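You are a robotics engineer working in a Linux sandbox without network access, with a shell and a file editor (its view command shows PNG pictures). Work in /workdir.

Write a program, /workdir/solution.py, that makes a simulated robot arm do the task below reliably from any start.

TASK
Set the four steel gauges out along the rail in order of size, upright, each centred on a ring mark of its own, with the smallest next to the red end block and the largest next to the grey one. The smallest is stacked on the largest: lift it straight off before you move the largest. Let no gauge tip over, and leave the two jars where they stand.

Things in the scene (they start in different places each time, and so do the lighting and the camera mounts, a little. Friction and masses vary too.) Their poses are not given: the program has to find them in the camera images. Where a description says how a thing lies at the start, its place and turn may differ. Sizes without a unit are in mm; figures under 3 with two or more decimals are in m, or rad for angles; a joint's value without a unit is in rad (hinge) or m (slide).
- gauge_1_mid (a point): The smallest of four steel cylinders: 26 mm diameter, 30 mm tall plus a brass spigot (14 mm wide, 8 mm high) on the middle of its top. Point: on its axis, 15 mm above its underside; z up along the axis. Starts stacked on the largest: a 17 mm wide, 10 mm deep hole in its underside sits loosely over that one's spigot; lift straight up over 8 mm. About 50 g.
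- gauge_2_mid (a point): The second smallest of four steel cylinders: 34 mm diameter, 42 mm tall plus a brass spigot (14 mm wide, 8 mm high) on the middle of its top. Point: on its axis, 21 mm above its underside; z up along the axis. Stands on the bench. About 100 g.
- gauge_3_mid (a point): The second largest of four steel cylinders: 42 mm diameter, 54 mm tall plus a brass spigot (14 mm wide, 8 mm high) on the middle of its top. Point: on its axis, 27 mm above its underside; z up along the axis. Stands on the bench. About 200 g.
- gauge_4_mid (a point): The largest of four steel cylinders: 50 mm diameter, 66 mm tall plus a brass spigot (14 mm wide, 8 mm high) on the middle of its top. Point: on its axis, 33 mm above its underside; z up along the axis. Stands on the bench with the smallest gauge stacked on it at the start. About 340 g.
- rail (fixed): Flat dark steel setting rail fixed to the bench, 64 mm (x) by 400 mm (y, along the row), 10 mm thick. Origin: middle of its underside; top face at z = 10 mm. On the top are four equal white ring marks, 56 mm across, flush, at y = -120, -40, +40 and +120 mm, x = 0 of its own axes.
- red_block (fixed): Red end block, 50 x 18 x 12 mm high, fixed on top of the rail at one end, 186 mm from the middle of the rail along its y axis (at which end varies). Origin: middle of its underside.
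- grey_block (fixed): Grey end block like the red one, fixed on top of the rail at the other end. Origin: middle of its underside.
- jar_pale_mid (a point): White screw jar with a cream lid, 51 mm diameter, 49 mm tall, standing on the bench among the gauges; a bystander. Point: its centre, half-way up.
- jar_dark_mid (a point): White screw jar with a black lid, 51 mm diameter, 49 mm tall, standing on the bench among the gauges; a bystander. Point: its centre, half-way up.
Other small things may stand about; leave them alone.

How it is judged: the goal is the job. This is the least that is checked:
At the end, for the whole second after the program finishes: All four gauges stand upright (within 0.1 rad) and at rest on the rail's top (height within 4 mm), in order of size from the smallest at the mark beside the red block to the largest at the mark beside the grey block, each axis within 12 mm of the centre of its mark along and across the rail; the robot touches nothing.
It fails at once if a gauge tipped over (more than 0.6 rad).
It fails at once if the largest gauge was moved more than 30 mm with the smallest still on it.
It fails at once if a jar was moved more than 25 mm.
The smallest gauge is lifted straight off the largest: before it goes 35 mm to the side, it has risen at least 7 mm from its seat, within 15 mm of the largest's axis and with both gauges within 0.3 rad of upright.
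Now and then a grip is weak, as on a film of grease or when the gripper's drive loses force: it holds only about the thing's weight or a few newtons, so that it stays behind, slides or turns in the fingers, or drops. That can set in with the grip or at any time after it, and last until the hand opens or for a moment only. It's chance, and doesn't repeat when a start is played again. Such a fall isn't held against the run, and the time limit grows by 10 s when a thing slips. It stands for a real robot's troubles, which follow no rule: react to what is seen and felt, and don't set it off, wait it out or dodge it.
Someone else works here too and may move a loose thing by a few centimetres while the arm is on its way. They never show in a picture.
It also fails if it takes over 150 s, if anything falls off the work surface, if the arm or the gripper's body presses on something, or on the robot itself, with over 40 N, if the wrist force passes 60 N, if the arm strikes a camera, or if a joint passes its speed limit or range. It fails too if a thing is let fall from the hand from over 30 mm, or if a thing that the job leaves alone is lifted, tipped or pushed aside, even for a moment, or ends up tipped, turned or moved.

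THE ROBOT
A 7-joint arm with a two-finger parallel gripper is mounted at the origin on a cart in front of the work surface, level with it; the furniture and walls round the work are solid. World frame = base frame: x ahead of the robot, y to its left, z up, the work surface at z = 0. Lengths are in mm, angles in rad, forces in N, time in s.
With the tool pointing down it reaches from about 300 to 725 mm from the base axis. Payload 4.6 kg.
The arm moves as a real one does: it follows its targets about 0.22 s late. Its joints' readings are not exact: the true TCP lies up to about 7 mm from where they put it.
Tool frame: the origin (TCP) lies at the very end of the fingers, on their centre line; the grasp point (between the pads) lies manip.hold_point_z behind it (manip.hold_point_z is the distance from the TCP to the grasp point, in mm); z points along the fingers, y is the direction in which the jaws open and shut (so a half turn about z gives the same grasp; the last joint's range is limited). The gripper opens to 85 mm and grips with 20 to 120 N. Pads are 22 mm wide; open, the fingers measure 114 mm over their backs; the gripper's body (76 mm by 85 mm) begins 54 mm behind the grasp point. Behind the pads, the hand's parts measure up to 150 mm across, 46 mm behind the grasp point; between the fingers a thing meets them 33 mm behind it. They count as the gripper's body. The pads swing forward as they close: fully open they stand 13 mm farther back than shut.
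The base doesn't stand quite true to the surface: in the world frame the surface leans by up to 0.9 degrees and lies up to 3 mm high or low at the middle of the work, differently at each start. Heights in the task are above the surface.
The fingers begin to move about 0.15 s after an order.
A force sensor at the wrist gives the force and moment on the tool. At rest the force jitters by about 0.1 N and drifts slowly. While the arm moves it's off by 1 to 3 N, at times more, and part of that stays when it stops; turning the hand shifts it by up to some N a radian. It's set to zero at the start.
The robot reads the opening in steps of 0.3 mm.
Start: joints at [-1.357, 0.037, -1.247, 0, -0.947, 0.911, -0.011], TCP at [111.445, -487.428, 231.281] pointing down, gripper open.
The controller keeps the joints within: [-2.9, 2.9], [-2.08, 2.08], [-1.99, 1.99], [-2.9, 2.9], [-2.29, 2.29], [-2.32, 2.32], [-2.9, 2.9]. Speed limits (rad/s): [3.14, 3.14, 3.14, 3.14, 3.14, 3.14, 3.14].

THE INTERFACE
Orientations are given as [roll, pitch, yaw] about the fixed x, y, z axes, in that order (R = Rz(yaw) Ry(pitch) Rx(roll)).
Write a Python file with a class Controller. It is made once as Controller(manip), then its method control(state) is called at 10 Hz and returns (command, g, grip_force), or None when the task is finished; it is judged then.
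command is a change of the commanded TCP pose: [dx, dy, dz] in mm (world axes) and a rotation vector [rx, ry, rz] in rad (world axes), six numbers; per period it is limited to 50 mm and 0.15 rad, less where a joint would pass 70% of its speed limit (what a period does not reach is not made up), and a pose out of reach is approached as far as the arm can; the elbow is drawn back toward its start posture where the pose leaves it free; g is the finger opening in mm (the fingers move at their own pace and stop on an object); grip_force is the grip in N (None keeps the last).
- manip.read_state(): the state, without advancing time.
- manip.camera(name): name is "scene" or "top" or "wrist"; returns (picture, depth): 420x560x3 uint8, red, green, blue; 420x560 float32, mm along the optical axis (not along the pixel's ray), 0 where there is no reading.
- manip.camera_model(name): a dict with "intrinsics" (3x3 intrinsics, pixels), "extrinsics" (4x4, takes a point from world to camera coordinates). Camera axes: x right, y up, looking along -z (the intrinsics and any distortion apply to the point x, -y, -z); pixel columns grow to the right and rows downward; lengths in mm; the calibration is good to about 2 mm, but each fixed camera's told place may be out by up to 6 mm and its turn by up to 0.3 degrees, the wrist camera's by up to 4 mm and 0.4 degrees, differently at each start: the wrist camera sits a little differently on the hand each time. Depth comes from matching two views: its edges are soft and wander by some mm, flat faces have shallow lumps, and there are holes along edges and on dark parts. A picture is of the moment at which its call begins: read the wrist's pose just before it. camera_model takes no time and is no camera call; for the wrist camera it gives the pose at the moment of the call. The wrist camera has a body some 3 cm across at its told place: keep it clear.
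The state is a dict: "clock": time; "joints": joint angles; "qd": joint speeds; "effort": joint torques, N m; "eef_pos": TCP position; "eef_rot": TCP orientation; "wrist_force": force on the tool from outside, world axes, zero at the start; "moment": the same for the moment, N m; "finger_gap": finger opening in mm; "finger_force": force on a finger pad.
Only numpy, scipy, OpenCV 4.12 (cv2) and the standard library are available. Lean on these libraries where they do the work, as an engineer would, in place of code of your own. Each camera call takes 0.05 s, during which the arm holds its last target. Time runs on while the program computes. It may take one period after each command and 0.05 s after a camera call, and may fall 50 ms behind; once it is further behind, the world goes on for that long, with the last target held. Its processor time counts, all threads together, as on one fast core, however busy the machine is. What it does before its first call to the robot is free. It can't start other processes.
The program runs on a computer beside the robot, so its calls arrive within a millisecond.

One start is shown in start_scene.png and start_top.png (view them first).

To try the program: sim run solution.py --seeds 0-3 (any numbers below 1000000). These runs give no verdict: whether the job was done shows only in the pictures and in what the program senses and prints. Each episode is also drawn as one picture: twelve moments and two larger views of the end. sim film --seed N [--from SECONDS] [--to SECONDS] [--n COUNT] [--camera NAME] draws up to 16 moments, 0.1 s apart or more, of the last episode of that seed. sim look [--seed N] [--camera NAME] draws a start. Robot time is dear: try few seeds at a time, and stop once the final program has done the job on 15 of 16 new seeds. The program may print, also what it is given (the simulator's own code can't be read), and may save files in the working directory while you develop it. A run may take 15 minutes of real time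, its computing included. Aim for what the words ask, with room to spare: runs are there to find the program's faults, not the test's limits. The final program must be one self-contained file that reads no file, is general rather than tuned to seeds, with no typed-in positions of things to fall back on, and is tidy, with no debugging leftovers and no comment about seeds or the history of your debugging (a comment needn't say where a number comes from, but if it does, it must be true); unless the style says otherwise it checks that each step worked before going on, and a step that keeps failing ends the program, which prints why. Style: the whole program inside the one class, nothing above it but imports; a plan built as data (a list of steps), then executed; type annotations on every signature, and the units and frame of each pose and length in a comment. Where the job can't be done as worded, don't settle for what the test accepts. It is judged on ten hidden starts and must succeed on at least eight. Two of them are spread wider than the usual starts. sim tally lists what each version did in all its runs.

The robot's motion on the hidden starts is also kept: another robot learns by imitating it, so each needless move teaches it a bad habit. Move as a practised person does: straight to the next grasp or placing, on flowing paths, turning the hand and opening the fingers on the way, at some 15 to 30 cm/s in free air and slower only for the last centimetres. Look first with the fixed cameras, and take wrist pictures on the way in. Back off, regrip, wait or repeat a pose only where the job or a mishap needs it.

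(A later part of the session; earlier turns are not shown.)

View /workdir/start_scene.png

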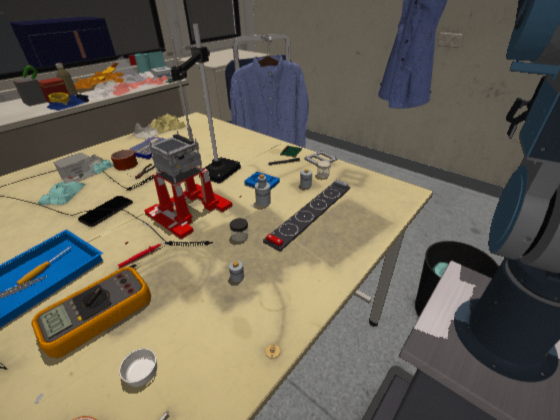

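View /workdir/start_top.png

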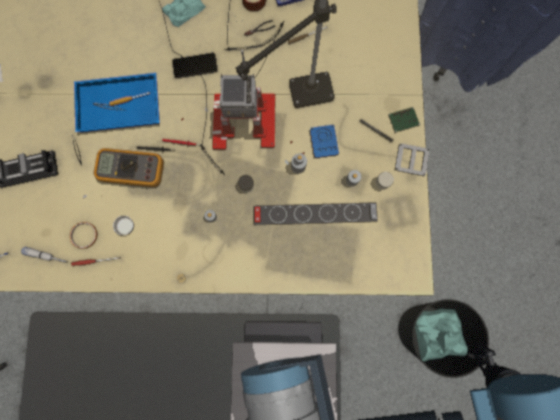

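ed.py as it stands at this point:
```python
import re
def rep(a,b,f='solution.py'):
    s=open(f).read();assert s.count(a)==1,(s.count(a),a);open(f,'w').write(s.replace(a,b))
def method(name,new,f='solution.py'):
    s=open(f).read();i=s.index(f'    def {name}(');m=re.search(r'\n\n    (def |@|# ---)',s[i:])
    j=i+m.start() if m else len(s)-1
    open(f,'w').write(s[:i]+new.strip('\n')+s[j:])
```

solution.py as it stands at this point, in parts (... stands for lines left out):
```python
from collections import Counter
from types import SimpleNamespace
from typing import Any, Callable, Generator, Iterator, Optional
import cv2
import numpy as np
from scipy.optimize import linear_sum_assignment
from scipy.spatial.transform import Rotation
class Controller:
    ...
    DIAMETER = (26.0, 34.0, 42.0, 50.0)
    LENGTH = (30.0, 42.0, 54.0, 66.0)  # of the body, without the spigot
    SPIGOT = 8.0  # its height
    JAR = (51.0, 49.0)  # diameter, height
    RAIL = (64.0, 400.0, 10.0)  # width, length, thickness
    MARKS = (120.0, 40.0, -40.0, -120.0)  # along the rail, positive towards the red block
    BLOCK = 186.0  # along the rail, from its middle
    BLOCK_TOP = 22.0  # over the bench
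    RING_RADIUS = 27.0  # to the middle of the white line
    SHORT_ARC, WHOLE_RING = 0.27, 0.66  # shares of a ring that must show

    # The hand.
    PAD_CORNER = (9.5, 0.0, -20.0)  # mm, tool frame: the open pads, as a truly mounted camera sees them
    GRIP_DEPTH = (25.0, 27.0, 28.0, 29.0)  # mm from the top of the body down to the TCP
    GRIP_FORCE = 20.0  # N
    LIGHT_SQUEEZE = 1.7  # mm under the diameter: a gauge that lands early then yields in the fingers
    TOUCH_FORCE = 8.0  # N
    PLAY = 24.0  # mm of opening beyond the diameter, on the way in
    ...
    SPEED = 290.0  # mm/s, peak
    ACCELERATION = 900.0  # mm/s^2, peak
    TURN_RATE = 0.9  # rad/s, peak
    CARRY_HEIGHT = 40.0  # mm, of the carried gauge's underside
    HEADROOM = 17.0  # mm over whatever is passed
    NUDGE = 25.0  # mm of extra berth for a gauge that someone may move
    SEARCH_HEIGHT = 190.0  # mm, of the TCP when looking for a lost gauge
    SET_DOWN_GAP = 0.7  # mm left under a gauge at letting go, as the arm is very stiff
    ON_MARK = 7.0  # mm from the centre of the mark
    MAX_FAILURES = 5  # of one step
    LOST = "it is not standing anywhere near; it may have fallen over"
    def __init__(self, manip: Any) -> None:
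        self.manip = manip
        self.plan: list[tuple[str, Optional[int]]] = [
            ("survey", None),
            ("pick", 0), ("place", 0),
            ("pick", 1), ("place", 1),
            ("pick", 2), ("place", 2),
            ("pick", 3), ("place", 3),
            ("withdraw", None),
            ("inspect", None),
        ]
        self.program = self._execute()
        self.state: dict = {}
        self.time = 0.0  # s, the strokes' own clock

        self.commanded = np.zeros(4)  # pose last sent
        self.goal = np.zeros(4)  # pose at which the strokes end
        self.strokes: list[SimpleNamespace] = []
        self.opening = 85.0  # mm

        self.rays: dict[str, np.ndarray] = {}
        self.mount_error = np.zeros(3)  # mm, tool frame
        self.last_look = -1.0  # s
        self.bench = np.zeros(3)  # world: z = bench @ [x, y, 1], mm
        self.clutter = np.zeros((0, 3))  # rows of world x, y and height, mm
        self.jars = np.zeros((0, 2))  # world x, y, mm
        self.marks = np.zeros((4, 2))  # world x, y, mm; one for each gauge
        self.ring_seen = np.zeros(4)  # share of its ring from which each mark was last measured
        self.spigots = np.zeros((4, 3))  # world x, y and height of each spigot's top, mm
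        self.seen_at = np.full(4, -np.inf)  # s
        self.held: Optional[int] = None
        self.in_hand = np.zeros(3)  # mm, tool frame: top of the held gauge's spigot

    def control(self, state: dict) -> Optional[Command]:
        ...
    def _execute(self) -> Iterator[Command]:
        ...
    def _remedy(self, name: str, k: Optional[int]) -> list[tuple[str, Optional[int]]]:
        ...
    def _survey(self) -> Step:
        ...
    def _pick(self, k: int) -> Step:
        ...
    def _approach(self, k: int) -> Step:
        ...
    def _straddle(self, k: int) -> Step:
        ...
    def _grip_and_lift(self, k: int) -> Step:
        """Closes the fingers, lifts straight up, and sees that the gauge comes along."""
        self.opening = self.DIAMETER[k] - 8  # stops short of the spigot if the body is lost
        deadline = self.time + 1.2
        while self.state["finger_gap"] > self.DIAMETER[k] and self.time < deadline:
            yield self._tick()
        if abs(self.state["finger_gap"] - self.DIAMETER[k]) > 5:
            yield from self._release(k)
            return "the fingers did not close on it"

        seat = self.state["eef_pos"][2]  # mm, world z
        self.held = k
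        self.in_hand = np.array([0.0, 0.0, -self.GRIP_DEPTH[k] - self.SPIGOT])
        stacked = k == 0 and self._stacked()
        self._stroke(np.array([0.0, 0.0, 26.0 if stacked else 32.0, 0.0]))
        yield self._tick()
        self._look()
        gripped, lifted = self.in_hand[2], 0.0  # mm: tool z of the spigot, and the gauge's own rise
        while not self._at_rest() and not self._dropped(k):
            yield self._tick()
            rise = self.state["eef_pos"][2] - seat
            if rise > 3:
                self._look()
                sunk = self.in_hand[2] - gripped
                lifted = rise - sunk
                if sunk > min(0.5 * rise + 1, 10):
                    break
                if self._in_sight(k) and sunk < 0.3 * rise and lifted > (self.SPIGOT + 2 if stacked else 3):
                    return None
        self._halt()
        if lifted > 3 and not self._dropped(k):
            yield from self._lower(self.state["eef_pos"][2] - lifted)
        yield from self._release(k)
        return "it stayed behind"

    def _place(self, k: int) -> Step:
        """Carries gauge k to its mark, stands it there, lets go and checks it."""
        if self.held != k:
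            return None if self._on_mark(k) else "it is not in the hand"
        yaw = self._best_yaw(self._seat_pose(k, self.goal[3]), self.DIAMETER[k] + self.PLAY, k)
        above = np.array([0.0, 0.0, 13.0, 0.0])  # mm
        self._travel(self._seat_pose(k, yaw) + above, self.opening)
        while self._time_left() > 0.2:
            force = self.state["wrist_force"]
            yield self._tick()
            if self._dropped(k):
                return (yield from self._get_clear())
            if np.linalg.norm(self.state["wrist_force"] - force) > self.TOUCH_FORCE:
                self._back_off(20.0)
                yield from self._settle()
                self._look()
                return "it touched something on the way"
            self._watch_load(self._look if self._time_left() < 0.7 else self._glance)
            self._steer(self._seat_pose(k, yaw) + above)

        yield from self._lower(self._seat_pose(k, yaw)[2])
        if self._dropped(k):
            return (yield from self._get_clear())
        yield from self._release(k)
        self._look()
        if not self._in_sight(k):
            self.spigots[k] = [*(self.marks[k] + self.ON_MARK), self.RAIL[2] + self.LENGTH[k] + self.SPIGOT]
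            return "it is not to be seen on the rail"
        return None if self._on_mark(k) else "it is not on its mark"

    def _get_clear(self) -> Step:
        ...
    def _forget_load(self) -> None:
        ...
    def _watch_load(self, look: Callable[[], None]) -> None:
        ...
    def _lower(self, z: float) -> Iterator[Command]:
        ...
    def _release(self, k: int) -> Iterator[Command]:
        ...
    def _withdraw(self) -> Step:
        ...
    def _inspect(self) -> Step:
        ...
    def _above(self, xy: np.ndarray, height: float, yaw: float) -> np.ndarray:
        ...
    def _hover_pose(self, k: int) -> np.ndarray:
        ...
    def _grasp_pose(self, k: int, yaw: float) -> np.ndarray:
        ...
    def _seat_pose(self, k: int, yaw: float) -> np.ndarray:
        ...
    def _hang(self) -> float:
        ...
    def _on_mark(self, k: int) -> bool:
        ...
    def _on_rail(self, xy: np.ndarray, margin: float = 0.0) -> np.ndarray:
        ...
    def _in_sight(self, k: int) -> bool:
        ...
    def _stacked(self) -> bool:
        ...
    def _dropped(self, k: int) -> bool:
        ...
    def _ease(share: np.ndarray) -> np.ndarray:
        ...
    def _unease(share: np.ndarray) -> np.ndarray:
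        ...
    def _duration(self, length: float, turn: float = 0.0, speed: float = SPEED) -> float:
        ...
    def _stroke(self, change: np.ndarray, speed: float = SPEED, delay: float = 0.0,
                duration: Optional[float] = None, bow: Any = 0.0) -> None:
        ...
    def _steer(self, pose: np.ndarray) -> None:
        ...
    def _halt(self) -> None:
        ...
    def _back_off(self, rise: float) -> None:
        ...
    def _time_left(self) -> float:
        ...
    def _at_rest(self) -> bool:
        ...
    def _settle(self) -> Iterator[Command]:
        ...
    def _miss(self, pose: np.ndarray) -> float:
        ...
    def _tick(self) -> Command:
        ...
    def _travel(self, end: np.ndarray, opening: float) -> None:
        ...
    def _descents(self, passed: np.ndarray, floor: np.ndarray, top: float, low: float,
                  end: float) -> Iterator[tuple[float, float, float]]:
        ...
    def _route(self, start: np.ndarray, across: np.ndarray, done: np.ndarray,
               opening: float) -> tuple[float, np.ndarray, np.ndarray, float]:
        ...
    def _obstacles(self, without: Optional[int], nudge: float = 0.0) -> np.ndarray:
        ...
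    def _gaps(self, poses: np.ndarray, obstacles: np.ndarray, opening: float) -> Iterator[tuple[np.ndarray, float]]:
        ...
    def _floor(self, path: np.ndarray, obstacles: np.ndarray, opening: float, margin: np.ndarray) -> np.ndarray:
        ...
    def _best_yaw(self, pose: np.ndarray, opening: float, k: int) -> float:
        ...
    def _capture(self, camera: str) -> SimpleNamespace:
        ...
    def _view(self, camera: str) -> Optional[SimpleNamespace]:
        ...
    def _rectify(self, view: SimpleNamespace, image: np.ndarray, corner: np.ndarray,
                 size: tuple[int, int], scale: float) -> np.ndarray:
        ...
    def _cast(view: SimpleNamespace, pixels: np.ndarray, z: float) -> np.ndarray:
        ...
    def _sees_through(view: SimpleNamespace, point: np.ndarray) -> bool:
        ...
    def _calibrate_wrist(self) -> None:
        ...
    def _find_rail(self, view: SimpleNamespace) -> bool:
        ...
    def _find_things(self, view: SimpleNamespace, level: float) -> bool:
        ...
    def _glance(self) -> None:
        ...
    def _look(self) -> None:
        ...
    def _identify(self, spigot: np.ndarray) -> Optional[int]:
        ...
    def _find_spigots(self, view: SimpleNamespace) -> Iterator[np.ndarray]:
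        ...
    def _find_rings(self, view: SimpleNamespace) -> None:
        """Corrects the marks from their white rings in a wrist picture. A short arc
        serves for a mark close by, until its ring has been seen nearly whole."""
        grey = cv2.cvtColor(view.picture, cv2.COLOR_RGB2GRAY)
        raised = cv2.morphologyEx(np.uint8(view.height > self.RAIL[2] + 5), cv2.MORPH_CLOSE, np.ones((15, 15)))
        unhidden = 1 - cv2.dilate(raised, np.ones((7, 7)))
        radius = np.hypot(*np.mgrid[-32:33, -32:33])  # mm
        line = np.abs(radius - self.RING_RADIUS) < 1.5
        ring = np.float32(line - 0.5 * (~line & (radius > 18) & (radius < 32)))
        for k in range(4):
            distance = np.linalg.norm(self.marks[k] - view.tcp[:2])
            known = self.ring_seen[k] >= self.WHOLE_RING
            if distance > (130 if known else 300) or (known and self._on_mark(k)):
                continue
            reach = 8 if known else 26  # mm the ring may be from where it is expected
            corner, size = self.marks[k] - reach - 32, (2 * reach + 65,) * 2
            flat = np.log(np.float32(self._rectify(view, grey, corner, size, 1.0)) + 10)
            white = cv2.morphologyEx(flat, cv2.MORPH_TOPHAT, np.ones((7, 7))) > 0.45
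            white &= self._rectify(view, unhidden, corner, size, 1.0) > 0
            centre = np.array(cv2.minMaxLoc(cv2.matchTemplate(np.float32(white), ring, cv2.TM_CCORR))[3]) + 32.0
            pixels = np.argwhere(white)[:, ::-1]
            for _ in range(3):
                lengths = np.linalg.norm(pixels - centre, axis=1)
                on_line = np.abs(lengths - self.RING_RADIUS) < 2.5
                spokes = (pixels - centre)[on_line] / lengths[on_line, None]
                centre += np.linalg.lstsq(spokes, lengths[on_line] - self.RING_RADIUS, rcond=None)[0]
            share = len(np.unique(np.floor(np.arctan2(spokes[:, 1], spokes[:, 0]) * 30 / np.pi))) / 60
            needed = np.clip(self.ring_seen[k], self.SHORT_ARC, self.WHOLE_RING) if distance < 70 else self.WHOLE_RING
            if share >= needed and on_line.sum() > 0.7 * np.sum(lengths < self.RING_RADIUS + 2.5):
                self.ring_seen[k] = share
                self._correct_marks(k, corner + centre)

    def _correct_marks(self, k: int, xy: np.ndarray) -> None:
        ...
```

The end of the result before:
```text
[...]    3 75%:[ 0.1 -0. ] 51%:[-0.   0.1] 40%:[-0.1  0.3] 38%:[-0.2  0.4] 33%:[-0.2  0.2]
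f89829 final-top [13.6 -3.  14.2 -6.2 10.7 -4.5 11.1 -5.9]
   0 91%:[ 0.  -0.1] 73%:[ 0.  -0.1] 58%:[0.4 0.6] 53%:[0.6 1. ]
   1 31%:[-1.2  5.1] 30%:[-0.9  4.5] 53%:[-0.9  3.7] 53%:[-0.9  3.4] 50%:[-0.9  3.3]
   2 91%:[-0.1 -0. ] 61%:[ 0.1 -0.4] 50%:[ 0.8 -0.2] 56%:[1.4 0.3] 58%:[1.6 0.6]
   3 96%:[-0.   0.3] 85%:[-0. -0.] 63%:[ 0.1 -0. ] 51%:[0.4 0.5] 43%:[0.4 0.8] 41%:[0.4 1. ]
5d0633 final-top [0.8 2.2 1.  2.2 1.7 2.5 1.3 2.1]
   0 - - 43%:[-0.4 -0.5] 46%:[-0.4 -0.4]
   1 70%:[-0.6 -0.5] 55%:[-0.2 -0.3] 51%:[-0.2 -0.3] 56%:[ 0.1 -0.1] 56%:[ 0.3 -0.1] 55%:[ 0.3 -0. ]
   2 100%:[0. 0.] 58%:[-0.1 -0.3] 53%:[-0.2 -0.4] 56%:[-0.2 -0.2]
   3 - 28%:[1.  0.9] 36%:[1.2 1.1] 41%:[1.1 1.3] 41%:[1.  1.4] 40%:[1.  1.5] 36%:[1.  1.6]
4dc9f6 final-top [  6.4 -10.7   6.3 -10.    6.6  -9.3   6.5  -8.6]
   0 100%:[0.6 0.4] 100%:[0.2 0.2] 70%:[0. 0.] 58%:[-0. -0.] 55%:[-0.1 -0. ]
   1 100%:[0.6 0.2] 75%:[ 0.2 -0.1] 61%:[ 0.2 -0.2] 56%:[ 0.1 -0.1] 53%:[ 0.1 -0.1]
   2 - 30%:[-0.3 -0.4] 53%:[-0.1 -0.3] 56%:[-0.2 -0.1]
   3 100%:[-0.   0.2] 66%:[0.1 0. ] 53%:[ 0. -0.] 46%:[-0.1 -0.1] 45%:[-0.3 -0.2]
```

```bash
cd /workdir; cat > e10.py <<'E'
from ed import *
rep('''A short arc
        serves for a mark close by, until its ring has been seen nearly whole."""''','''From afar
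        most of a ring must show; close by, where the hand hides much of it, an arc serves."""''')
rep('''            known = self.ring_seen[k] >= self.WHOLE_RING
''','''            known = self.ring_seen[k] >= self.HALF_RING
''')
rep('''            needed = np.clip(self.ring_seen[k], self.SHORT_ARC, self.WHOLE_RING) if distance < 70 else self.WHOLE_RING
''','''            needed = self.WHOLE_RING if distance > 70 else self.HALF_RING if known else self.SHORT_ARC
''')
rep("self.ring_seen[k] = share","self.ring_seen[k] = max(self.ring_seen[k], share)")
rep("# share of its ring from which each mark was last measured","# the largest share of each ring seen so far")
rep("SHORT_ARC, WHOLE_RING = 0.27, 0.66","SHORT_ARC, HALF_RING, WHOLE_RING = 0.27, 0.45, 0.66")
method('_lower','''
    def _lower(self, seat: Callable[[], np.ndarray]) -> Iterator[Command]:
        """Lowers the held gauge until it all but stands. seat() is the pose at which it would."""
        gap = np.array([0.0, 0.0, self.SET_DOWN_GAP, 0.0])
        self._stroke(seat() + gap - self.goal, speed=40.0)
        force = self.state["wrist_force"][2]
        while (self.state["eef_pos"][2] > self.goal[2] + 2 or self._miss(self.goal) > 2) and not self._at_rest():
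            yield self._tick()
            if self.state["wrist_force"][2] - force > self.TOUCH_FORCE or self._dropped(self.held):
                self._back_off(1.0)
                return
            if self.state["eef_pos"][2] < self.goal[2] + 24:
                self.opening = self.DIAMETER[self.held] - self.LIGHT_SQUEEZE
            if self._time_left() > -0.15:
                self._watch_load(self._look)
                self._steer(seat() + gap)
''')
rep("self._lower(self._seat_pose(k, yaw)[2])","self._lower(lambda: self._seat_pose(k, yaw))")
rep('''self._lower(self.state["eef_pos"][2] - lifted)''','''self._lower(lambda: seat + [0.0, 0.0, self.in_hand[2] - gripped, 0.0])''')
rep('''seat = self.state["eef_pos"][2]  # mm, world z''','''seat = np.array([*self.goal[:2], self.state["eef_pos"][2], self.goal[3]])  # pose''')
rep('''self.state["eef_pos"][2] - seat
''','''self.state["eef_pos"][2] - seat[2]
''')
E
python3 e10.py; cat solution.py; awk 'length>120{print FILENAME": "FNR}' solution.py
```

```text
from collections import Counter
from types import SimpleNamespace
from typing import Any, Callable, Generator, Iterator, Optional

import cv2
import numpy as np
from scipy.optimize import linear_sum_assignment
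from scipy.spatial.transform import Rotation


class Controller:
    """Sets four gauges out on the rail, the smallest beside the red block.

    Lengths are in mm, angles in rad, times in s, forces in N. A "pose" is
    [x, y, z, yaw] of the downward-pointing TCP in the world frame. A "height"
    is measured from the bench. Gauges are numbered 0 (smallest) to 3.
    """

    Command = tuple[np.ndarray, float, float]
    # A step yields commands, and returns None if it worked or else what went wrong.
    Step = Generator[Command, None, Optional[str]]

    # The things (mm).
    DIAMETER = (26.0, 34.0, 42.0, 50.0)
    LENGTH = (30.0, 42.0, 54.0, 66.0)  # of the body, without the spigot
    SPIGOT = 8.0  # its height
    JAR = (51.0, 49.0)  # diameter, height
    RAIL = (64.0, 400.0, 10.0)  # width, length, thickness
    MARKS = (120.0, 40.0, -40.0, -120.0)  # along the rail, positive towards the red block
    BLOCK = 186.0  # along the rail, from its middle
    BLOCK_TOP = 22.0  # over the bench
    RING_RADIUS = 27.0  # to the middle of the white line
    SHORT_ARC, HALF_RING, WHOLE_RING = 0.27, 0.45, 0.66  # shares of a ring that must show

    # The hand.
    PAD_CORNER = (9.5, 0.0, -20.0)  # mm, tool frame: the open pads, as a truly mounted camera sees them
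    GRIP_DEPTH = (25.0, 27.0, 28.0, 29.0)  # mm from the top of the body down to the TCP
    GRIP_FORCE = 20.0  # N
    LIGHT_SQUEEZE = 1.7  # mm under the diameter: a gauge that lands early then yields in the fingers
    TOUCH_FORCE = 8.0  # N
    PLAY = 24.0  # mm of opening beyond the diameter, on the way in

    # The motion.
    SPEED = 290.0  # mm/s, peak
    ACCELERATION = 900.0  # mm/s^2, peak
    TURN_RATE = 0.9  # rad/s, peak
    CARRY_HEIGHT = 40.0  # mm, of the carried gauge's underside
    HEADROOM = 17.0  # mm over whatever is passed
    NUDGE = 25.0  # mm of extra berth for a gauge that someone may move
    SEARCH_HEIGHT = 190.0  # mm, of the TCP when looking for a lost gauge

    SET_DOWN_GAP = 0.7  # mm left under a gauge at letting go, as the arm is very stiff
    ON_MARK = 7.0  # mm from the centre of the mark
    MAX_FAILURES = 5  # of one step
    LOST = "it is not standing anywhere near; it may have fallen over"

    def __init__(self, manip: Any) -> None:
        self.manip = manip
        self.plan: list[tuple[str, Optional[int]]] = [
            ("survey", None),
            ("pick", 0), ("place", 0),
            ("pick", 1), ("place", 1),
            ("pick", 2), ("place", 2),
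            ("pick", 3), ("place", 3),
            ("withdraw", None),
            ("inspect", None),
        ]
        self.program = self._execute()
        self.state: dict = {}
        self.time = 0.0  # s, the strokes' own clock

        self.commanded = np.zeros(4)  # pose last sent
        self.goal = np.zeros(4)  # pose at which the strokes end
        self.strokes: list[SimpleNamespace] = []
        self.opening = 85.0  # mm

        self.rays: dict[str, np.ndarray] = {}
        self.mount_error = np.zeros(3)  # mm, tool frame
        self.last_look = -1.0  # s
        self.bench = np.zeros(3)  # world: z = bench @ [x, y, 1], mm
        self.clutter = np.zeros((0, 3))  # rows of world x, y and height, mm
        self.jars = np.zeros((0, 2))  # world x, y, mm
        self.marks = np.zeros((4, 2))  # world x, y, mm; one for each gauge
        self.ring_seen = np.zeros(4)  # the largest share of each ring seen so far
        self.spigots = np.zeros((4, 3))  # world x, y and height of each spigot's top, mm
        self.seen_at = np.full(4, -np.inf)  # s
        self.held: Optional[int] = None
        self.in_hand = np.zeros(3)  # mm, tool frame: top of the held gauge's spigot

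    def control(self, state: dict) -> Optional[Command]:
        if self.state:
            self.time += min(state["clock"] - self.state["clock"], 0.15)
        else:
            self.commanded = np.append(state["eef_pos"], state["eef_rot"][2])
            self.goal = self.commanded.copy()
        self.state = state
        return next(self.program, None)

    # ------------------------------------------------------------------ the plan

    def _execute(self) -> Iterator[Command]:
        """Runs the plan. A step that fails is put back, behind what it needs first."""
        failures: Counter = Counter()
        while self.plan:
            step = name, k = self.plan.pop(0)
            action = getattr(self, "_" + name)
            trouble = yield from (action() if k is None else action(k))
            if trouble is None:
                continue
            failures[step] += 1
            label = name if k is None else f"{name} gauge {k + 1}"
            print(f"{self.state['clock']:.1f} s, {label}: {trouble}")
            if failures[step] >= self.MAX_FAILURES or trouble == self.LOST:
                print(f"Giving up at '{label}' after {failures[step]} failure(s): {trouble}.")
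                yield from self._withdraw()
                return
            self.plan[:0] = self._remedy(name, k) + [step]
        print("All four gauges stand on their marks.")

    def _remedy(self, name: str, k: Optional[int]) -> list[tuple[str, Optional[int]]]:
        """The steps to take before a failed step is tried again."""
        if name == "place" and self.held is None:
            return [("pick", k)]
        if name == "inspect":
            astray = [j for j in range(4) if not self._on_mark(j)]
            return [(verb, j) for j in astray for verb in ("pick", "place")] + [("withdraw", None)]
        return []

    # ------------------------------------------------------------------ the steps

    def _survey(self) -> Step:
        """Finds the rail and everything that stands, from the top camera."""
        self._calibrate_wrist()
        view = self._view("top")
        yield self._tick()
        if view is None:
            return "the bench is not in the picture"
        self.bench = view.bench
        if not self._find_rail(view):
            return "the rail was not found"
        if not any(self._find_things(view, level) for level in (24.0, 32.0)):
            return "not all gauges were found"
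        return None

    def _pick(self, k: int) -> Step:
        """Goes to gauge k, following it with the wrist camera, grips it and lifts it."""
        trouble = yield from self._approach(k)
        if trouble or self._on_mark(k):
            return trouble
        trouble = yield from self._straddle(k)
        return trouble or (yield from self._grip_and_lift(k))

    def _approach(self, k: int) -> Step:
        """Brings the open hand over gauge k; ends while it is still coming down."""
        opening = self.DIAMETER[k] + self.PLAY
        self._glance()
        if self._in_sight(k) and self._miss(self.spigots[k]) < 5 and self.opening >= opening:
            return None
        origin = self.goal
        self._travel(self._hover_pose(k), max(opening, self.opening))
        searching = False
        while True:
            yield self._tick()
            self._glance()
            if self._miss(origin) > 25 or self._time_left() < 0.6:
                self.opening = opening
            if self._in_sight(k):
                hover = self._hover_pose(k)
                if searching or np.linalg.norm(hover[:2] - self.goal[:2]) > 60:
                    self._halt()
                    return (yield from self._approach(k))
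                self._steer(hover)
                if self._time_left() < 0.3:
                    return None
            elif self._time_left() < -0.3:
                if searching:
                    return self.LOST
                searching = True
                self._stroke(self._above(self.goal[:2], self.SEARCH_HEIGHT, self.goal[3]) - self.goal)

    def _straddle(self, k: int) -> Step:
        """Lowers the fingers to either side of gauge k."""
        self._stroke(self._grasp_pose(k, self.goal[3]) - self.goal, speed=110.0)
        deadline = self.time + self._time_left() + 1.5
        force = self.state["wrist_force"][2]
        while self.time < deadline:
            yield self._tick()
            self._glance()
            grasp = self._grasp_pose(k, self.goal[3])
            if np.linalg.norm(grasp[:2] - self.goal[:2]) > 8:
                self._back_off(5.0)
                return "it was moved"
            if self.state["wrist_force"][2] - force > self.TOUCH_FORCE:
                self._back_off(5.0)
                return "the fingers touched something"
            self._steer(grasp)
            if self._miss(grasp) < 2 and self.state["eef_pos"][2] - grasp[2] < 10:
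                return None
        self._halt()
        return "the arm did not get there"

    def _grip_and_lift(self, k: int) -> Step:
        """Closes the fingers, lifts straight up, and sees that the gauge comes along."""
        self.opening = self.DIAMETER[k] - 8  # stops short of the spigot if the body is lost
        deadline = self.time + 1.2
        while self.state["finger_gap"] > self.DIAMETER[k] and self.time < deadline:
            yield self._tick()
        if abs(self.state["finger_gap"] - self.DIAMETER[k]) > 5:
            yield from self._release(k)
            return "the fingers did not close on it"

        seat = np.array([*self.goal[:2], self.state["eef_pos"][2], self.goal[3]])  # pose
        self.held = k
        self.in_hand = np.array([0.0, 0.0, -self.GRIP_DEPTH[k] - self.SPIGOT])
        stacked = k == 0 and self._stacked()
        self._stroke(np.array([0.0, 0.0, 26.0 if stacked else 32.0, 0.0]))
        yield self._tick()
        self._look()
        gripped, lifted = self.in_hand[2], 0.0  # mm: tool z of the spigot, and the gauge's own rise
        while not self._at_rest() and not self._dropped(k):
            yield self._tick()
            rise = self.state["eef_pos"][2] - seat[2]
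            if rise > 3:
                self._look()
                sunk = self.in_hand[2] - gripped
                lifted = rise - sunk
                if sunk > min(0.5 * rise + 1, 10):
                    break
                if self._in_sight(k) and sunk < 0.3 * rise and lifted > (self.SPIGOT + 2 if stacked else 3):
                    return None
        self._halt()
        if lifted > 3 and not self._dropped(k):
            yield from self._lower(lambda: seat + [0.0, 0.0, self.in_hand[2] - gripped, 0.0])
        yield from self._release(k)
        return "it stayed behind"

    def _place(self, k: int) -> Step:
        """Carries gauge k to its mark, stands it there, lets go and checks it."""
        if self.held != k:
            return None if self._on_mark(k) else "it is not in the hand"
        yaw = self._best_yaw(self._seat_pose(k, self.goal[3]), self.DIAMETER[k] + self.PLAY, k)
        above = np.array([0.0, 0.0, 13.0, 0.0])  # mm
        self._travel(self._seat_pose(k, yaw) + above, self.opening)
        while self._time_left() > 0.2:
            force = self.state["wrist_force"]
            yield self._tick()
            if self._dropped(k):
                return (yield from self._get_clear())
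            if np.linalg.norm(self.state["wrist_force"] - force) > self.TOUCH_FORCE:
                self._back_off(20.0)
                yield from self._settle()
                self._look()
                return "it touched something on the way"
            self._watch_load(self._look if self._time_left() < 0.7 else self._glance)
            self._steer(self._seat_pose(k, yaw) + above)

        yield from self._lower(lambda: self._seat_pose(k, yaw))
        if self._dropped(k):
            return (yield from self._get_clear())
        yield from self._release(k)
        self._look()
        if not self._in_sight(k):
            self.spigots[k] = [*(self.marks[k] + self.ON_MARK), self.RAIL[2] + self.LENGTH[k] + self.SPIGOT]
            return "it is not to be seen on the rail"
        return None if self._on_mark(k) else "it is not on its mark"

    def _get_clear(self) -> Step:
        """Pulls the hand up, off the gauge that has just fallen from it."""
        self._back_off(25.0)
        self.opening = self.DIAMETER[self.held] + self.PLAY
        self._forget_load()
        yield from self._settle()
        return "it slipped out of the fingers"

    def _forget_load(self) -> None:
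        """Takes the held gauge to be under the hand, until it is seen again."""
        if self.held is not None:
            self.spigots[self.held, :2] = self.state["eef_pos"][:2]
            self.seen_at[self.held], self.held = 0.0, None

    def _watch_load(self, look: Callable[[], None]) -> None:
        """Looks at the held gauge, and raises the hand by as much as it has slid down."""
        before = self.in_hand[2]
        look()
        if self.in_hand[2] - before > 0.5:
            self._stroke(np.array([0.0, 0.0, self.in_hand[2] - before, 0.0]), duration=0.1)

    def _lower(self, seat: Callable[[], np.ndarray]) -> Iterator[Command]:
        """Lowers the held gauge until it all but stands. seat() is the pose at which it would."""
        gap = np.array([0.0, 0.0, self.SET_DOWN_GAP, 0.0])
        self._stroke(seat() + gap - self.goal, speed=40.0)
        force = self.state["wrist_force"][2]
        while (self.state["eef_pos"][2] > self.goal[2] + 2 or self._miss(self.goal) > 2) and not self._at_rest():
            yield self._tick()
            if self.state["wrist_force"][2] - force > self.TOUCH_FORCE or self._dropped(self.held):
                self._back_off(1.0)
                return
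            if self.state["eef_pos"][2] < self.goal[2] + 24:
                self.opening = self.DIAMETER[self.held] - self.LIGHT_SQUEEZE
            if self._time_left() > -0.15:
                self._watch_load(self._look)
                self._steer(seat() + gap)

    def _release(self, k: int) -> Iterator[Command]:
        """Opens the fingers until they are clear of gauge k."""
        self.opening = self.DIAMETER[k] + self.PLAY
        self._forget_load()
        deadline = self.time + 1.0
        while self.state["finger_gap"] < self.DIAMETER[k] + 6 and self.time < deadline:
            yield self._tick()

    def _withdraw(self) -> Step:
        """Raises the hand clear of the gauges, unless it is already."""
        clear = self._above(self.goal[:2], self.RAIL[2] + self.LENGTH[3] + self.SPIGOT + 45, self.goal[3])
        if clear[2] > self.goal[2]:
            self._stroke(clear - self.goal)
        yield from self._settle()
        return None

    def _inspect(self) -> Step:
        """Checks the whole row once more, as far as the scene camera can see it."""
        view = self._view("scene")
        yield self._tick()
        if view is None:
            return "the bench is not in the picture"
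        colour = np.float32(view.picture)
        brass = (colour[..., 0] - colour[..., 2] > 0.26 * colour.sum(axis=2)) & (colour[..., 1] > 0.55 * colour[..., 0])
< truncated lines 328-604 >
...s[:, 0] > 280) & (points[:, 0] < 900)]
        if len(points) < 1200:
            return None
        design = np.column_stack([points[:, :2], np.ones(len(points))])
        view.bench = np.array([0.0, 0.0, np.percentile(points[:, 2], 40)])
        for tolerance in (6, 4, 3, 2) if camera == "wrist" else (10, 6, 4, 4):
            level = np.abs(design @ view.bench - points[:, 2]) < tolerance
            view.bench = np.linalg.lstsq(design[level], points[level, 2], rcond=None)[0]
        view.height = cv2.transform(view.points, np.array([[-view.bench[0], -view.bench[1], 1, -view.bench[2]]]))
        return view

    def _rectify(self, view: SimpleNamespace, image: np.ndarray, corner: np.ndarray,
                 size: tuple[int, int], scale: float) -> np.ndarray:
        """Redraws an image on the plane of the rail's top: columns along world x and rows
        along world y from corner (mm), at scale mm per pixel."""
        z = view.bench @ [*corner, 1.0] + self.RAIL[2]
        grid = np.array([[scale, 0, corner[0]], [0, scale, corner[1]],
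                         [scale * view.bench[0], scale * view.bench[1], z], [0, 0, 1]])
        homography = view.intrinsics @ np.diag([1, -1, -1]) @ np.linalg.inv(view.to_world)[:3] @ grid
        return cv2.warpPerspective(image, homography, size, flags=cv2.INTER_LINEAR | cv2.WARP_INVERSE_MAP)

    @staticmethod
    def _cast(view: SimpleNamespace, pixels: np.ndarray, z: float) -> np.ndarray:
        """Where the rays of pixels (rows of column, row) reach world z; rows of world points, mm."""
        rays = np.column_stack([pixels, np.ones(len(pixels))]) @ np.linalg.inv(view.intrinsics).T * [1, -1, -1]
        rays = rays @ view.to_world[:3, :3].T
        return view.to_world[:3, 3] + rays * (z - view.to_world[2, 3]) / rays[:, 2:]

    @staticmethod
    def _sees_through(view: SimpleNamespace, point: np.ndarray) -> bool:
        """Whether the camera sees empty space at a world point (mm)."""
        column, row, depth = view.intrinsics @ ((np.linalg.inv(view.to_world) @ [*point, 1.0])[:3] * [1, -1, -1])
        column, row = int(column / depth), int(row / depth)
        patch = view.depth[max(row - 3, 0):max(row + 4, 0), max(column - 3, 0):max(column + 4, 0)]
        return bool(patch.size and np.mean(patch > depth + 20) > 0.9)

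    def _calibrate_wrist(self) -> None:
        """Finds how the wrist camera is off its told place, from where it sees the open pads."""
        self.mount_error = np.zeros(3)
        view = self._capture("wrist")
        points = (view.points[view.depth < 200] - view.tcp) @ view.tool  # mm, tool frame
        corners = []
        for side in (1, -1):
            beyond = side * points[:, 1] - self.state["finger_gap"] / 2
            pad = points[(np.abs(points[:, 0]) < 20) & (np.abs(beyond - 3) < 12) & (np.abs(points[:, 2] + 18) < 27)]
            if len(pad) < 100:
                return
            edge = pad[pad[:, 0] > np.percentile(pad[:, 0], 80) - 2]  # the side facing the camera
            corners.append([np.median(edge[:, 0]), side * np.percentile(side * edge[:, 1], 5),
                            np.percentile(edge[:, 2], 98)])
        self.mount_error = np.clip(np.mean(corners, axis=0) - self.PAD_CORNER, -5, 5)

    def _find_rail(self, view: SimpleNamespace) -> bool:
        """Matches a dark bar with four rings; its redder end tells the order of the marks."""
        corner, scale = np.array([60.0, -700.0]), 4.0  # mm, world; mm per pixel
        flat = np.float32(self._rectify(view, view.picture, corner, (210, 350), scale))
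        grey = np.log(flat.mean(axis=2) + 10)
        low = self._rectify(view, cv2.medianBlur(np.uint8(np.abs(view.height) < 30), 5), corner, (210, 350), scale) > 0
        grey[~low] = np.median(grey[low])
        y, x = np.mgrid[-56:57, -56:57] * scale
        best = (0.0, np.zeros(2), np.zeros(2))
        for angle in np.arange(0.0, np.pi, np.pi / 90):
            along, across = x * np.cos(angle) + y * np.sin(angle), np.abs(y * np.cos(angle) - x * np.sin(angle))
            outside = np.maximum(across - self.RAIL[0] / 2, np.abs(along) - self.RAIL[1] / 2)
            ring = np.abs(np.hypot(np.abs(np.abs(along) - 80) - 40, across) - self.RING_RADIUS)
            model = np.clip(outside / scale + 0.5, 0, 1) + 0.4 * np.clip(1 - ring / scale, 0, 1)
            used = outside < 20
            model = np.float32(used * (model - model[used].mean()))
            _, score, _, place = cv2.minMaxLoc(cv2.matchTemplate(grey, model / np.abs(model).sum(), cv2.TM_CCORR))
            if score > best[0]:
                best = (score, corner + (np.array(place) + 56) * scale, np.array([np.cos(angle), np.sin(angle)]))
        _, middle, direction = best
        ends = [cv2.getRectSubPix(flat, (3, 3), tuple((middle + end * direction - corner) / scale)).mean(axis=(0, 1))
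                for end in (self.BLOCK, -self.BLOCK)]
        contrast = ends[0][0] / ends[0].sum() - ends[1][0] / ends[1].sum()
        self.marks = middle + np.outer(self.MARKS, direction * np.sign(contrast))
        return bool(abs(contrast) > 0.08)

    def _find_things(self, view: SimpleNamespace, level: float) -> bool:
        """Among what is higher than level (mm), tells the stack, the loose gauges and the jars
        by size and brass; the rest is clutter."""
        x, y = view.points[..., 0], view.points[..., 1]
        work = (x > 280) & (x < 950) & (np.abs(y) < 650)
        height = cv2.medianBlur(np.nan_to_num(view.height), 3)
        standing = cv2.morphologyEx(np.uint8(work & (height > level)), cv2.MORPH_CLOSE, np.ones((3, 3)))
        _, labels, stats, _ = cv2.connectedComponentsWithStats(standing)
        colour = np.float32(view.picture)
        yellow = (colour[..., 0] - colour[..., 2]) / (colour.sum(axis=2) + 1)
        blobs = []  # world x, y, height, width (mm), and whether it shows brass
        for label in np.flatnonzero((stats[:, 4] > 30) & (stats[:, 4] < 500)):
            blob = (labels == label) & work
            top = np.percentile(view.height[blob], 90)
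            upper = view.points[blob & (view.height > 0.6 * top)][:, :2]
            widths = 4 * np.sqrt(np.linalg.eigvalsh(np.cov(view.points[blob][:, :2].T)))
            if widths[0] > 0.5 * widths[1] and np.linalg.norm(upper.mean(axis=0)) < 820:
                brass = np.ptp(np.percentile(yellow[blob & (view.height > 0.8 * top)], [25, 95])) > 0.085
                blobs.append([*upper.mean(axis=0), top, widths.mean(), brass])
        if len(blobs) < 3:
            return False
        blobs = np.array(blobs)
        stack = self.LENGTH[0] + self.LENGTH[3]
        wanted = np.array([[self.LENGTH[1] + 3, self.DIAMETER[1], 1], [self.LENGTH[2] + 3, self.DIAMETER[2], 1],
                           [stack - 4, self.DIAMETER[3], 1], [*self.JAR[::-1], 0], [*self.JAR[::-1], 0]])
        cost = (np.abs(wanted[:, None] - blobs[:, 2:]) * [1.0, 0.7, 20.0]).sum(axis=2)
        found = {i: blobs[j, :2] for i, j in zip(*linear_sum_assignment(np.minimum(cost, 35))) if cost[i, j] < 35}
        if not {0, 1, 2} <= found.keys():
            return False
        self.spigots[:, :2] = [found[2], found[0], found[1], found[2]]
        self.spigots[:, 2] = np.array([stack, *self.LENGTH[1:]]) + self.SPIGOT
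        self.jars = np.array([found[i] for i in (3, 4) if i in found]).reshape(-1, 2)

        clutter = np.column_stack([x.ravel(), y.ravel(), height.ravel()])[(work & (height > 18)).ravel()]
        clutter = clutter[~self._on_rail(clutter[:, :2], 12.0)]
        for xy in found.values():
            clutter = clutter[np.linalg.norm(clutter[:, :2] - xy, axis=1) > 45]
        clutter = clutter[np.argsort(-clutter[:, 2])]
        _, highest = np.unique(np.round(clutter[:, :2] / 12), axis=0, return_index=True)
        self.clutter = clutter[highest]
        return True

    def _glance(self) -> None:
        """Looks, unless the last look was only a period ago."""
        if self.time - self.last_look > 0.2:
            self._look()

    def _look(self) -> None:
        """Takes a wrist picture and updates the bench, the gauges and the marks from it."""
        self.last_look = self.time
        view = self._view("wrist")
        if view is None:
            return
        self.bench = view.bench
        self._find_rings(view)
        for top in self._find_spigots(view):
            in_tool = (top - view.tcp) @ view.tool  # mm, tool frame
            if self.held is not None and np.linalg.norm(in_tool[:2]) < 18 and in_tool[2] < 5:
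                self.in_hand, self.seen_at[self.held] = in_tool, self.time
                continue
            spigot = top - [0.0, 0.0, view.bench @ [*top[:2], 1.0]]  # mm: world x, y and height
            k = self._identify(spigot)
            if k is None:
                continue
            self.seen_at[k] = self.time
            # A distant glimpse does not overrule the close look at a gauge that was set down.
            if (not self._on_mark(k) or np.linalg.norm(in_tool[:2]) < 50
                    or np.linalg.norm(spigot[:2] - self.spigots[k, :2]) > 12):
                self.spigots[k] = spigot
            if k == 0 and self._stacked():
                self.spigots[3, :2] = spigot[:2]

    def _identify(self, spigot: np.ndarray) -> Optional[int]:
        """The gauge that a spigot (world x, y and height, mm) belongs to, by its height and place."""
        matches = []
        for k in range(4):
            base = spigot[2] - self.SPIGOT - self.LENGTH[k]  # mm, height of its underside
            # It stands on the bench, on the rail, or leans on the rail's edge.
            lowest = self.RAIL[2] * self._on_rail(spigot[:2], -6.0)
            highest = self.RAIL[2] * self._on_rail(spigot[:2], self.DIAMETER[k])
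            error = max(lowest - base, base - highest, 0.0)
            if k == 0:
                error = min(error, max(abs(base - self.LENGTH[3] - self.SPIGOT / 2) - self.SPIGOT / 2, 0.0))
            distance = np.linalg.norm(spigot[:2] - self.spigots[k, :2])
            if k != self.held and error < 4 and distance < 150:
                matches.append((error + distance / 25, k))
        return min(matches)[1] if matches else None

    def _find_spigots(self, view: SimpleNamespace) -> Iterator[np.ndarray]:
        """The middle of the top (mm, world) of each brass spigot in full view on a steel face."""
        hsv = cv2.cvtColor(view.picture, cv2.COLOR_RGB2HSV)
        brass = cv2.inRange(hsv, (10, 130, 25), (32, 255, 255))
        brass[view.height < 4] = 0
        brass = cv2.morphologyEx(brass, cv2.MORPH_OPEN, np.ones((3, 3)))
        _, labels, stats, centres = cv2.connectedComponentsWithStats(brass)
        for label in np.flatnonzero((stats[:, 4] > 60) & (stats[:, 4] < 3000)):
            left, top, width, height, area = stats[label]
            window = np.s_[max(top - height, 0):top + 2 * height, max(left - width, 0):left + 2 * width]
            points = view.points[window]
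            pixels = (labels[window] == label) & np.isfinite(view.depth[window])
            if pixels.sum() < 0.4 * area or max(width, height) > 1.6 * min(width, height):
                continue
            scale = np.median(view.depth[window][pixels]) / view.intrinsics[0, 0]  # mm per pixel
            z = np.percentile(points[pixels][:, 2], 70)
            middle = self._cast(view, centres[[label]], z - self.SPIGOT / 2)[0]
            off_face = np.abs(points[..., 2] - z + self.SPIGOT)  # mm
            around = (np.abs(np.linalg.norm(points[..., :2] - middle[:2], axis=2) - 10) < 2) & (off_face < 12)
            face = around & (off_face < 4.5) & (hsv[window][..., 1] < 100)
            if 130 < area * scale ** 2 < 260 and face.sum() > max(0.6 * around.sum(), 0.25 * area):
                yield np.array([middle[0], middle[1], z])

    def _find_rings(self, view: SimpleNamespace) -> None:
        """Corrects the marks from their white rings in a wrist picture. From afar
        most of a ring must show; close by, where the hand hides much of it, an arc serves."""
        grey = cv2.cvtColor(view.picture, cv2.COLOR_RGB2GRAY)
        raised = cv2.morphologyEx(np.uint8(view.height > self.RAIL[2] + 5), cv2.MORPH_CLOSE, np.ones((15, 15)))
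        unhidden = 1 - cv2.dilate(raised, np.ones((7, 7)))
        radius = np.hypot(*np.mgrid[-32:33, -32:33])  # mm
        line = np.abs(radius - self.RING_RADIUS) < 1.5
        ring = np.float32(line - 0.5 * (~line & (radius > 18) & (radius < 32)))
        for k in range(4):
            distance = np.linalg.norm(self.marks[k] - view.tcp[:2])
            known = self.ring_seen[k] >= self.HALF_RING
            if distance > (130 if known else 300) or (known and self._on_mark(k)):
                continue
            reach = 8 if known else 26  # mm the ring may be from where it is expected
            corner, size = self.marks[k] - reach - 32, (2 * reach + 65,) * 2
            flat = np.log(np.float32(self._rectify(view, grey, corner, size, 1.0)) + 10)
            white = cv2.morphologyEx(flat, cv2.MORPH_TOPHAT, np.ones((7, 7))) > 0.45
            white &= self._rectify(view, unhidden, corner, size, 1.0) > 0
            centre = np.array(cv2.minMaxLoc(cv2.matchTemplate(np.float32(white), ring, cv2.TM_CCORR))[3]) + 32.0
            pixels = np.argwhere(white)[:, ::-1]
            for _ in range(3):
                lengths = np.linalg.norm(pixels - centre, axis=1)
                on_line = np.abs(lengths - self.RING_RADIUS) < 2.5
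                spokes = (pixels - centre)[on_line] / lengths[on_line, None]
                centre += np.linalg.lstsq(spokes, lengths[on_line] - self.RING_RADIUS, rcond=None)[0]
            share = len(np.unique(np.floor(np.arctan2(spokes[:, 1], spokes[:, 0]) * 30 / np.pi))) / 60
            needed = self.WHOLE_RING if distance > 70 else self.HALF_RING if known else self.SHORT_ARC
            if share >= needed and on_line.sum() > 0.7 * np.sum(lengths < self.RING_RADIUS + 2.5):
                self.ring_seen[k] = max(self.ring_seen[k], share)
                self._correct_marks(k, corner + centre)

    def _correct_marks(self, k: int, xy: np.ndarray) -> None:
        """Puts mark k at world xy (mm). What only the top camera has seen moves along with the rail."""
        middle, direction = self.marks.mean(axis=0), self.marks[0] - self.marks[3]
        self.marks[k] = xy
        seen = np.flatnonzero(self.ring_seen)
        if len(seen) > 1:
            direction = self.marks[seen[0]] - self.marks[seen[-1]]
        direction /= np.linalg.norm(direction)
        for j in np.flatnonzero(self.ring_seen == 0):
            near = seen[np.argmin(np.abs(seen - j))]
            self.marks[j] = self.marks[near] + (self.MARKS[j] - self.MARKS[near]) * direction
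        shift = self.marks.mean(axis=0) - middle
        self.jars += shift
        self.clutter[:, :2] += shift
        self.spigots[np.isinf(self.seen_at), :2] += shift
solution.py: 476
```

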